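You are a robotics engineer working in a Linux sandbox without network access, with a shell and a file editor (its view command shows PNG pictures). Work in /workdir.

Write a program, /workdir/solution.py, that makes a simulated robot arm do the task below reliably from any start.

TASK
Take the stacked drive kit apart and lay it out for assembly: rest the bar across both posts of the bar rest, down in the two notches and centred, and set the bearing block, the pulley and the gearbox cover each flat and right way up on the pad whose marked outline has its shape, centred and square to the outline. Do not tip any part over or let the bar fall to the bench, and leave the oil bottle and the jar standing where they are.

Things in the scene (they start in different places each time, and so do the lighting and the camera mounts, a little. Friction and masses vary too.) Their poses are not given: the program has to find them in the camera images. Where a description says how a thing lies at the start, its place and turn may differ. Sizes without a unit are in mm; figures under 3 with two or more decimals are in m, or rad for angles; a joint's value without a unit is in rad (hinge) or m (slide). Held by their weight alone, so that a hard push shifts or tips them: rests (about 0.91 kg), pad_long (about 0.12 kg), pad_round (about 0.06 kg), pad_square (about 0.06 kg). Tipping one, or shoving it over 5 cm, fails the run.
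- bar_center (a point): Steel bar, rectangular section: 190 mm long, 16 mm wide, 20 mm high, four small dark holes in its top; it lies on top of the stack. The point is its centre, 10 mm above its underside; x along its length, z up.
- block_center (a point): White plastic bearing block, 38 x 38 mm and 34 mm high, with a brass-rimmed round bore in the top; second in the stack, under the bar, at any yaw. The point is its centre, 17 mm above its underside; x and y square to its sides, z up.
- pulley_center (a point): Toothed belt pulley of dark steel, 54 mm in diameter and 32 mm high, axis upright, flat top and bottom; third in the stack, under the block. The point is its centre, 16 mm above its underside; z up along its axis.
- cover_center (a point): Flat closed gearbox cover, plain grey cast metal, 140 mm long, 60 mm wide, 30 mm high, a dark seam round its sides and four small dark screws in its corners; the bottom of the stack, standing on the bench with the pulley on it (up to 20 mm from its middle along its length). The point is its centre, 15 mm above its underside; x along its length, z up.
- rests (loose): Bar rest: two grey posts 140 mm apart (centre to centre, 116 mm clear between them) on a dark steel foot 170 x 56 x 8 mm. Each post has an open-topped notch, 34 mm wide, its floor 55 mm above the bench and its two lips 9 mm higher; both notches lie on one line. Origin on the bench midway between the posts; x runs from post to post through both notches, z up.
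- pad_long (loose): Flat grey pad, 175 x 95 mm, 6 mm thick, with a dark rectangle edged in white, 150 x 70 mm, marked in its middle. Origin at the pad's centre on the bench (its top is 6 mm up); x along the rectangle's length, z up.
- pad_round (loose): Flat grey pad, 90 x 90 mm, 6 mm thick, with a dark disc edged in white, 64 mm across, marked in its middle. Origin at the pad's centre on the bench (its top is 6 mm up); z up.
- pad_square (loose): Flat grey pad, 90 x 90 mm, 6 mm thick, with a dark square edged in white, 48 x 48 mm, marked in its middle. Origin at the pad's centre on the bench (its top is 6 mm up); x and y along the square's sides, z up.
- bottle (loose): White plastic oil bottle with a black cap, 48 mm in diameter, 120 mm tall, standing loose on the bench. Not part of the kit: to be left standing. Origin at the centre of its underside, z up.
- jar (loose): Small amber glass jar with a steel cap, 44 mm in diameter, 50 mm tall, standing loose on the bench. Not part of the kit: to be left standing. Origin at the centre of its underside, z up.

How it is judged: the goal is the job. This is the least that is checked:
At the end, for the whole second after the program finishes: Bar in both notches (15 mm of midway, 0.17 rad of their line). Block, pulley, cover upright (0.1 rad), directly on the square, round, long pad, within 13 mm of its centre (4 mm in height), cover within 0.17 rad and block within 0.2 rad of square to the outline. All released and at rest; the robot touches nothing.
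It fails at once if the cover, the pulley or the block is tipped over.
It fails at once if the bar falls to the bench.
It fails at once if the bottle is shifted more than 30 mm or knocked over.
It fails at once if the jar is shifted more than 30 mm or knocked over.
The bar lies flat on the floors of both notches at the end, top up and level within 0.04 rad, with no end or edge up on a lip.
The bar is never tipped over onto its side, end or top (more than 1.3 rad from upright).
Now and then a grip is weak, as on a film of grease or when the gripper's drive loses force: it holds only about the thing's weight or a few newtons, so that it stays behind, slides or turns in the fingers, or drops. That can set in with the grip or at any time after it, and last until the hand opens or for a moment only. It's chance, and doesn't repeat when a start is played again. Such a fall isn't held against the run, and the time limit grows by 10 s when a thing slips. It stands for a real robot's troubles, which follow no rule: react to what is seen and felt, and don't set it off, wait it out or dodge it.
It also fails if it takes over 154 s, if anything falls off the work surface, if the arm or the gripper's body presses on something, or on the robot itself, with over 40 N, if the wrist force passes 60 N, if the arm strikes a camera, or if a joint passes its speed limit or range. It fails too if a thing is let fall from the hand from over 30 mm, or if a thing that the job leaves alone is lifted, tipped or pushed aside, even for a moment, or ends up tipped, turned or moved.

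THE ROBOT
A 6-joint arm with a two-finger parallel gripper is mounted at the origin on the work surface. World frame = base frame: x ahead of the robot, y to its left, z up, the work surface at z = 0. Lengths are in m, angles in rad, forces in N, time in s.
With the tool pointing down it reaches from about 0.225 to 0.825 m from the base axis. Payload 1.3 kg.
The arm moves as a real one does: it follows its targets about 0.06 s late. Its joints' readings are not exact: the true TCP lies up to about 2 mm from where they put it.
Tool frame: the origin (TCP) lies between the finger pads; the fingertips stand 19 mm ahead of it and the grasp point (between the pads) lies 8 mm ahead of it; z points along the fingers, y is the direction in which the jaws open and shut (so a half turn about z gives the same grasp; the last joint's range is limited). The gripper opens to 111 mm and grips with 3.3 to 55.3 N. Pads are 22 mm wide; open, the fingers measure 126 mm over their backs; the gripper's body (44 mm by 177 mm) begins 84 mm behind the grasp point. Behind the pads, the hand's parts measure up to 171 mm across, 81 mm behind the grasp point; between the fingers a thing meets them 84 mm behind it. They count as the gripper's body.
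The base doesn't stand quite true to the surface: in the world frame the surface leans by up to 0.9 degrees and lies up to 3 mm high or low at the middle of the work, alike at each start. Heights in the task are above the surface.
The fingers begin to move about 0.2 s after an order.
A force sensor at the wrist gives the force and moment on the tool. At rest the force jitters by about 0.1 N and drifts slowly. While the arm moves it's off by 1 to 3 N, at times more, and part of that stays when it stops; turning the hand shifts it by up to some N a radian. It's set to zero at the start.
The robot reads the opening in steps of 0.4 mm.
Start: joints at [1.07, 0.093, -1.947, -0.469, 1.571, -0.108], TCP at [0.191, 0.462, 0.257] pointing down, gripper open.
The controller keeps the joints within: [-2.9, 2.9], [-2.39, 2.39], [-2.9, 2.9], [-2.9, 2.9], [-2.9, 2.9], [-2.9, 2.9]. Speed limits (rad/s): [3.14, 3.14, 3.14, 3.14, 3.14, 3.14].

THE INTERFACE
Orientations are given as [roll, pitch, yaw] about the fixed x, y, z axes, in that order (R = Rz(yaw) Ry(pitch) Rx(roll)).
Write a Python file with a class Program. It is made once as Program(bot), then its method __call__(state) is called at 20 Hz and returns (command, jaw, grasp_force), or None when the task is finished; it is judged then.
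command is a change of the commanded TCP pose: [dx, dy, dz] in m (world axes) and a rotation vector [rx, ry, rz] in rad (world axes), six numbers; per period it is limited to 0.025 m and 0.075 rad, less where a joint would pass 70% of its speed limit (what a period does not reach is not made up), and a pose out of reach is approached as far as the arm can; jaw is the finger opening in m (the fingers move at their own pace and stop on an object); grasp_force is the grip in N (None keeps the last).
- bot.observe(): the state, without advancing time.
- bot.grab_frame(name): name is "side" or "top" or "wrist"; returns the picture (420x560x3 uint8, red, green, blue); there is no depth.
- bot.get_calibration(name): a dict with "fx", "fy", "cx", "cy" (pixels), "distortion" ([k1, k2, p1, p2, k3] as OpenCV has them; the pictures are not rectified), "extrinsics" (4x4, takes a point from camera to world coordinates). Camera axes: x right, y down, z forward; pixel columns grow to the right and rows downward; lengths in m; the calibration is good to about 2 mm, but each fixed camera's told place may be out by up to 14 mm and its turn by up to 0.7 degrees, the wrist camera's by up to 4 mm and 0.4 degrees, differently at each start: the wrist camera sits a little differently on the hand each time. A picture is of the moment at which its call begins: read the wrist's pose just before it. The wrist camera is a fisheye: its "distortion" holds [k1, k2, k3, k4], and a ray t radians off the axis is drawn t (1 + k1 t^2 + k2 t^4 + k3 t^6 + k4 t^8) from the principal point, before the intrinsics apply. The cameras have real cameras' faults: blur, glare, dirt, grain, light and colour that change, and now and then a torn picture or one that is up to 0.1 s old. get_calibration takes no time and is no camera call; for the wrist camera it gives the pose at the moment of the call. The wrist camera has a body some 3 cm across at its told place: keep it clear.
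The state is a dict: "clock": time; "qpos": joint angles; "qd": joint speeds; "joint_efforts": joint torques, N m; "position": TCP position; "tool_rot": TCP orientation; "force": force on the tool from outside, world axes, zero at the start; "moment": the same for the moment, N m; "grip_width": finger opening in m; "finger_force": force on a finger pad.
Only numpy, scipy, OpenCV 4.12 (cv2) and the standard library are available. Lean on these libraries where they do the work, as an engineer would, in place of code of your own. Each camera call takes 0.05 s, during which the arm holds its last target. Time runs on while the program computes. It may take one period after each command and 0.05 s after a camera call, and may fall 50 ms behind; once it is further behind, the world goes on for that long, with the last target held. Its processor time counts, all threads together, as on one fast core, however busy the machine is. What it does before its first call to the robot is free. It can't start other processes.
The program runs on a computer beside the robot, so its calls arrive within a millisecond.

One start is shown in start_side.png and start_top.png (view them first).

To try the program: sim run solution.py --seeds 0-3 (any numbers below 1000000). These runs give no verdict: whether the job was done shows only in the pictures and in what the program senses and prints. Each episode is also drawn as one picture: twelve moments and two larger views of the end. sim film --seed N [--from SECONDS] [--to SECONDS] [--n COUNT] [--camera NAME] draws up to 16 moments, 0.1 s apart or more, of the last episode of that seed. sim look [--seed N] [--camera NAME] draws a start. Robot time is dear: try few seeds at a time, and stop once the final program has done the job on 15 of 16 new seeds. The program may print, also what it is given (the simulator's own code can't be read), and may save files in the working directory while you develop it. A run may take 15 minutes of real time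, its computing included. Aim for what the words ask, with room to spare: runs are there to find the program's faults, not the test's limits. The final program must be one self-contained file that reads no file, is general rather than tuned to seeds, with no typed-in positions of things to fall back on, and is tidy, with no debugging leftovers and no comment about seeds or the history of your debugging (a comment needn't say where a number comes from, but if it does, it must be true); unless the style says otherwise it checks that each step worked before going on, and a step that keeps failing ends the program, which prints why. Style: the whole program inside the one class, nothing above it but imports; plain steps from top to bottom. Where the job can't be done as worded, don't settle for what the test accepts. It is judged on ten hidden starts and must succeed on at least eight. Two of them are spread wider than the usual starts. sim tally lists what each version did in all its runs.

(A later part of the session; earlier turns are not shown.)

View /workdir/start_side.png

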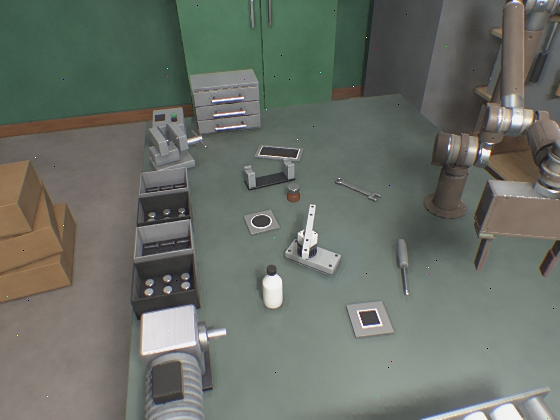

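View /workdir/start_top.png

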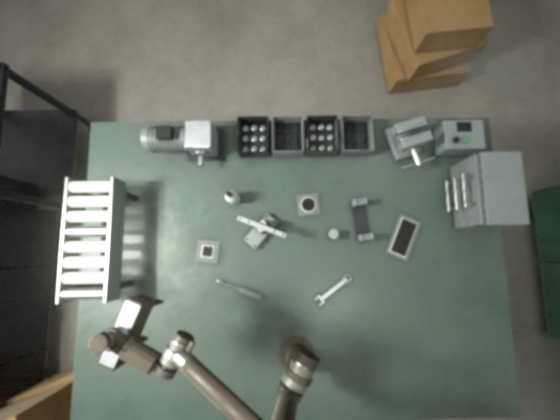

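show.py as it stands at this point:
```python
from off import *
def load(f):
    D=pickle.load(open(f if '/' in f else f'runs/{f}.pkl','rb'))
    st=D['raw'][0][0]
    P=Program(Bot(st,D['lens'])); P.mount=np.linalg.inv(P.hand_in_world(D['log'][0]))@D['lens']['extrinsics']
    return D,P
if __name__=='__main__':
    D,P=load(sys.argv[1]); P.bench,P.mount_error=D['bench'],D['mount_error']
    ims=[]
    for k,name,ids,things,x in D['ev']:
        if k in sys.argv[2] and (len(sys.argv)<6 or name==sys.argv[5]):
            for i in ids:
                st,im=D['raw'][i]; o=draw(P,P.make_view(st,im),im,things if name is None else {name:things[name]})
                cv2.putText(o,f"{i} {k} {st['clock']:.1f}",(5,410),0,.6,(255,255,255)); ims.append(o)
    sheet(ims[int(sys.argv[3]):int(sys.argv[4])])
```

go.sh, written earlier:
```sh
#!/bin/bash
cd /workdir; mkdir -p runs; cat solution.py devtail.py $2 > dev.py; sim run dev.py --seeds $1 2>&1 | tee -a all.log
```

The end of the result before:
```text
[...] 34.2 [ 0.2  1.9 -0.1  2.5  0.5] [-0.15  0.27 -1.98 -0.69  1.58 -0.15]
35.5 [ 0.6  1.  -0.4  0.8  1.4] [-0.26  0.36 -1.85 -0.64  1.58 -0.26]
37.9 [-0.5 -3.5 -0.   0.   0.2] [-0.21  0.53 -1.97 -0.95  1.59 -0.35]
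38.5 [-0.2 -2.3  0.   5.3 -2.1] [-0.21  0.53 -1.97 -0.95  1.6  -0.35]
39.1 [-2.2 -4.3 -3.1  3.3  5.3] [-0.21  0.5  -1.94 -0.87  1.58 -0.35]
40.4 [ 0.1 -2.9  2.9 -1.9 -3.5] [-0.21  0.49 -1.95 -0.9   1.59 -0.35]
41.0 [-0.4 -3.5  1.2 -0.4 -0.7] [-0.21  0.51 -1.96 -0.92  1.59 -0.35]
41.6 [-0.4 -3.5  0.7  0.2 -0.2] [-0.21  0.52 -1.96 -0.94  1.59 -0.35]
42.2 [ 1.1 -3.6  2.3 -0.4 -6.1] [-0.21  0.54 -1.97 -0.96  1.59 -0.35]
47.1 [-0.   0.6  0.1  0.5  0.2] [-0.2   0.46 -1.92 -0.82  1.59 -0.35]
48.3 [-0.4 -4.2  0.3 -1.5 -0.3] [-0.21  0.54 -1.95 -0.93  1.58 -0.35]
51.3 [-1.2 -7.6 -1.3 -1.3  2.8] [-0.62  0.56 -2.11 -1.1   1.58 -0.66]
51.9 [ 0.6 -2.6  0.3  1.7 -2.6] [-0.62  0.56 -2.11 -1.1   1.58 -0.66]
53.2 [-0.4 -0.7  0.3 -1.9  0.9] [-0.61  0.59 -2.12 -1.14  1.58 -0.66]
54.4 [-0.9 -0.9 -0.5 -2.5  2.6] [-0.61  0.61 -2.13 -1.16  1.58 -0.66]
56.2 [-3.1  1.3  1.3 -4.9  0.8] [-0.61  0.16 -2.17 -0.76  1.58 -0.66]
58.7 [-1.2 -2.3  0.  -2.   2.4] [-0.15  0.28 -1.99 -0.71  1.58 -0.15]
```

```bash
cd /workdir; cat > dims.py <<'E'
from show import *
D,P=load(sys.argv[1]); P.bench,P.mount_error=D['bench'],D['mount_error']
ims=[]; seen=set()
for k,name,ids,things,x in D['ev']:
    if k=='find' and name not in seen:
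        seen.add(name)
        views=[P.make_view(*D['raw'][i]) for i in ids]
        p=things[name].copy(); p[2:5]=P.STACK_LEVEL[name],0,0
        for v,i in zip(views,ids):
            q=P.fit({name:p},[v],[.01,.01,0,0,0,.1],(4,2))[name]
            C=P.bench_to_camera([v],P.bench,P.mount_error)[0]@P.matrix(q)
            w=800; h=400
            a,b=np.meshgrid((np.arange(w)-w/2)*.00025,-(np.arange(h)-h/2)*.00025)
            im=cv2.remap(D['raw'][i][1][...,::-1].copy(),P.project(C,np.dstack([a,b,0*a+P.edges[name][0,2]])).astype('f4'),None,cv2.INTER_CUBIC)
            im=cv2.convertScaleAbs(im,alpha=1.6)
            for e in P.edges[name]: cv2.circle(im,(round(e[0]*4000+w/2),round(h/2-e[1]*4000)),1,(0,0,255),-1)
            ims.append(im)
sheet(ims,2)
E
python3 dims.py 02c69fec
cat > t_gain.py <<'E'
B2=Program
class Program(B2):
    K=0; A=.2; lp=np.zeros(6); on=False
    def command(s,pose):
        pose=np.array(pose,float)
        e=(s.pose-s.hand_pose())*[1,1,0,0,0,0]
        s.lp=s.lp+s.A*((e if s.on else 0*e)-s.lp)
        yield from super().command(pose+s.K*s.lp)
        s.pose=pose
    def job(s):
        E=[]
        for y in (.3,.1,-.1,.1):
            yield from s.move([[.55,y,.25,0,0,0]]); yield from s.take_picture(); E.append(s.hand_pose()-s.pose)
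        print(np.array(E)*1000)
        s.sent=s.matrix(s.pose+np.mean(E,0))
        for K,A,ramp in ((0,.2,4),(0,.2,10),(1,.3,4),(2,.15,4),(1,.3,10)):
            s.K,s.A=K,A
            for xy in ((.68,-.15),(.5,.15)):
                for p in s.trajectory([[*xy,.25,0,0,0]],.25,1,ramp): yield from s.command(p)
                s.on=True; e=[]
                for i in range(36):
                    yield from s.command([*xy,.25-max(0,i-10)*.001,0,0,0]); e.append((s.hand_pose()-s.pose)[:2]*1000)
                s.on=False
                print(K,A,ramp,'y',np.array(e)[::2,1].round(1),'xmax',abs(np.array(e)[12:,0]).max().round(1))
E
./go.sh 2 t_gain.py
```

View /workdir/m.png

```text
seed 2: ran (46.35 s)
  peaks (forces smoothed over 0.04 s; joint_speed as a share of its limit): {'wrist_N': 3.28, 'joint_speed': 0.27}
  printed:
    [[  1.3634   2.9043   9.4131  -5.2447 -24.3517  -0.4312]
     [  0.7197   8.7198  10.0174   0.6642 -26.2055   9.0841]
     [  2.4251   7.3573   9.9912   0.7715 -28.7023   6.585 ]
     [  1.2453   5.3489  10.0187  -4.1138 -26.7035   4.7726]]
    0 0.2 4 y [-3.2  0.9 -2.8 -4.1 -2.8 -0.7  0.5 -1.2 -1.  -0.8 -0.8 -0.8 -1.8 -2.3 -2.6 -2.7 -2.7 -2.8] xmax 2.6
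    0 0.2 4 y [-3.8 -3.6 -3.3 -3.1 -2.9 -2.7 -2.8 -2.9 -2.8 -2.7 -2.7 -2.7 -2.7 -2.7 -2.6 -2.6 -2.6 -2.6] xmax 0.8
    0 0.2 10 y [ 0.2 -0.9 -1.9 -1.1 -0.2 -0.6 -0.9 -1.8 -2.6 -2.8 -2.8 -2.9 -2.8 -2.8 -2.8 -2.7 -2.7 -2.7] xmax 2.1
    FILE runs/046bc45f.pkl
    0 0.2 10 y [-2.8 -2.9 -2.8 -2.8 -2.8 -2.8 -2.9 -3.  -2.9 -2.9 -2.9 -2.8 -2.5 -2.5 -2.5 -2.5 -2.5 -2.4] xmax 0.8
    1 0.3 4 y [-1.1  1.8 -2.7 -3.7 -2.3 -0.1  1.1  1.  -0.6 -0.4 -0.9 -1.3 -1.4 -1.4 -1.4 -1.5 -1.4 -1.5] xmax 2.1
    1 0.3 4 y [-3.7 -2.3 -0.5 -1.1 -0.8 -0.9 -0.9 -0.7 -0.8 -0.7 -1.1 -1.4 -1.4 -1.4 -1.4 -1.4 -1.4 -1.4] xmax 0.4
    2 0.15 4 y [-2.5  1.9 -1.1 -1.8 -0.2  1.4  1.  -1.4 -2.1 -1.3 -1.6 -1.7 -1.6 -1.8 -1.6 -0.9 -0.6 -0.6] xmax 1.6
    2 0.15 4 y [-2.5 -1.8 -1.  -1.  -0.9 -0.9 -0.9 -0.8 -0.7 -0.8 -0.8 -0.8 -0.8 -0.8 -0.8 -0.8 -0.8 -0.8] xmax 0.8
    1 0.3 10 y [ 0.1 -1.4 -1.2 -0.3 -0.9 -0.5 -0.8 -0.8 -0.7 -0.9 -1.4 -1.4 -1.4 -1.4 -1.4 -1.4 -1.4 -1.4] xmax 1.4
    1 0.3 10 y [-2.9 -1.7 -1.  -1.  -1.1 -1.1 -1.  -0.9 -0.9 -1.  -1.  -1.  -0.9 -1.  -1.4 -1.4 -1.4 -1.4] xmax 0.4
seed 2 drawn, picture: /workdir/pics/film_5_2.png
1 run
```

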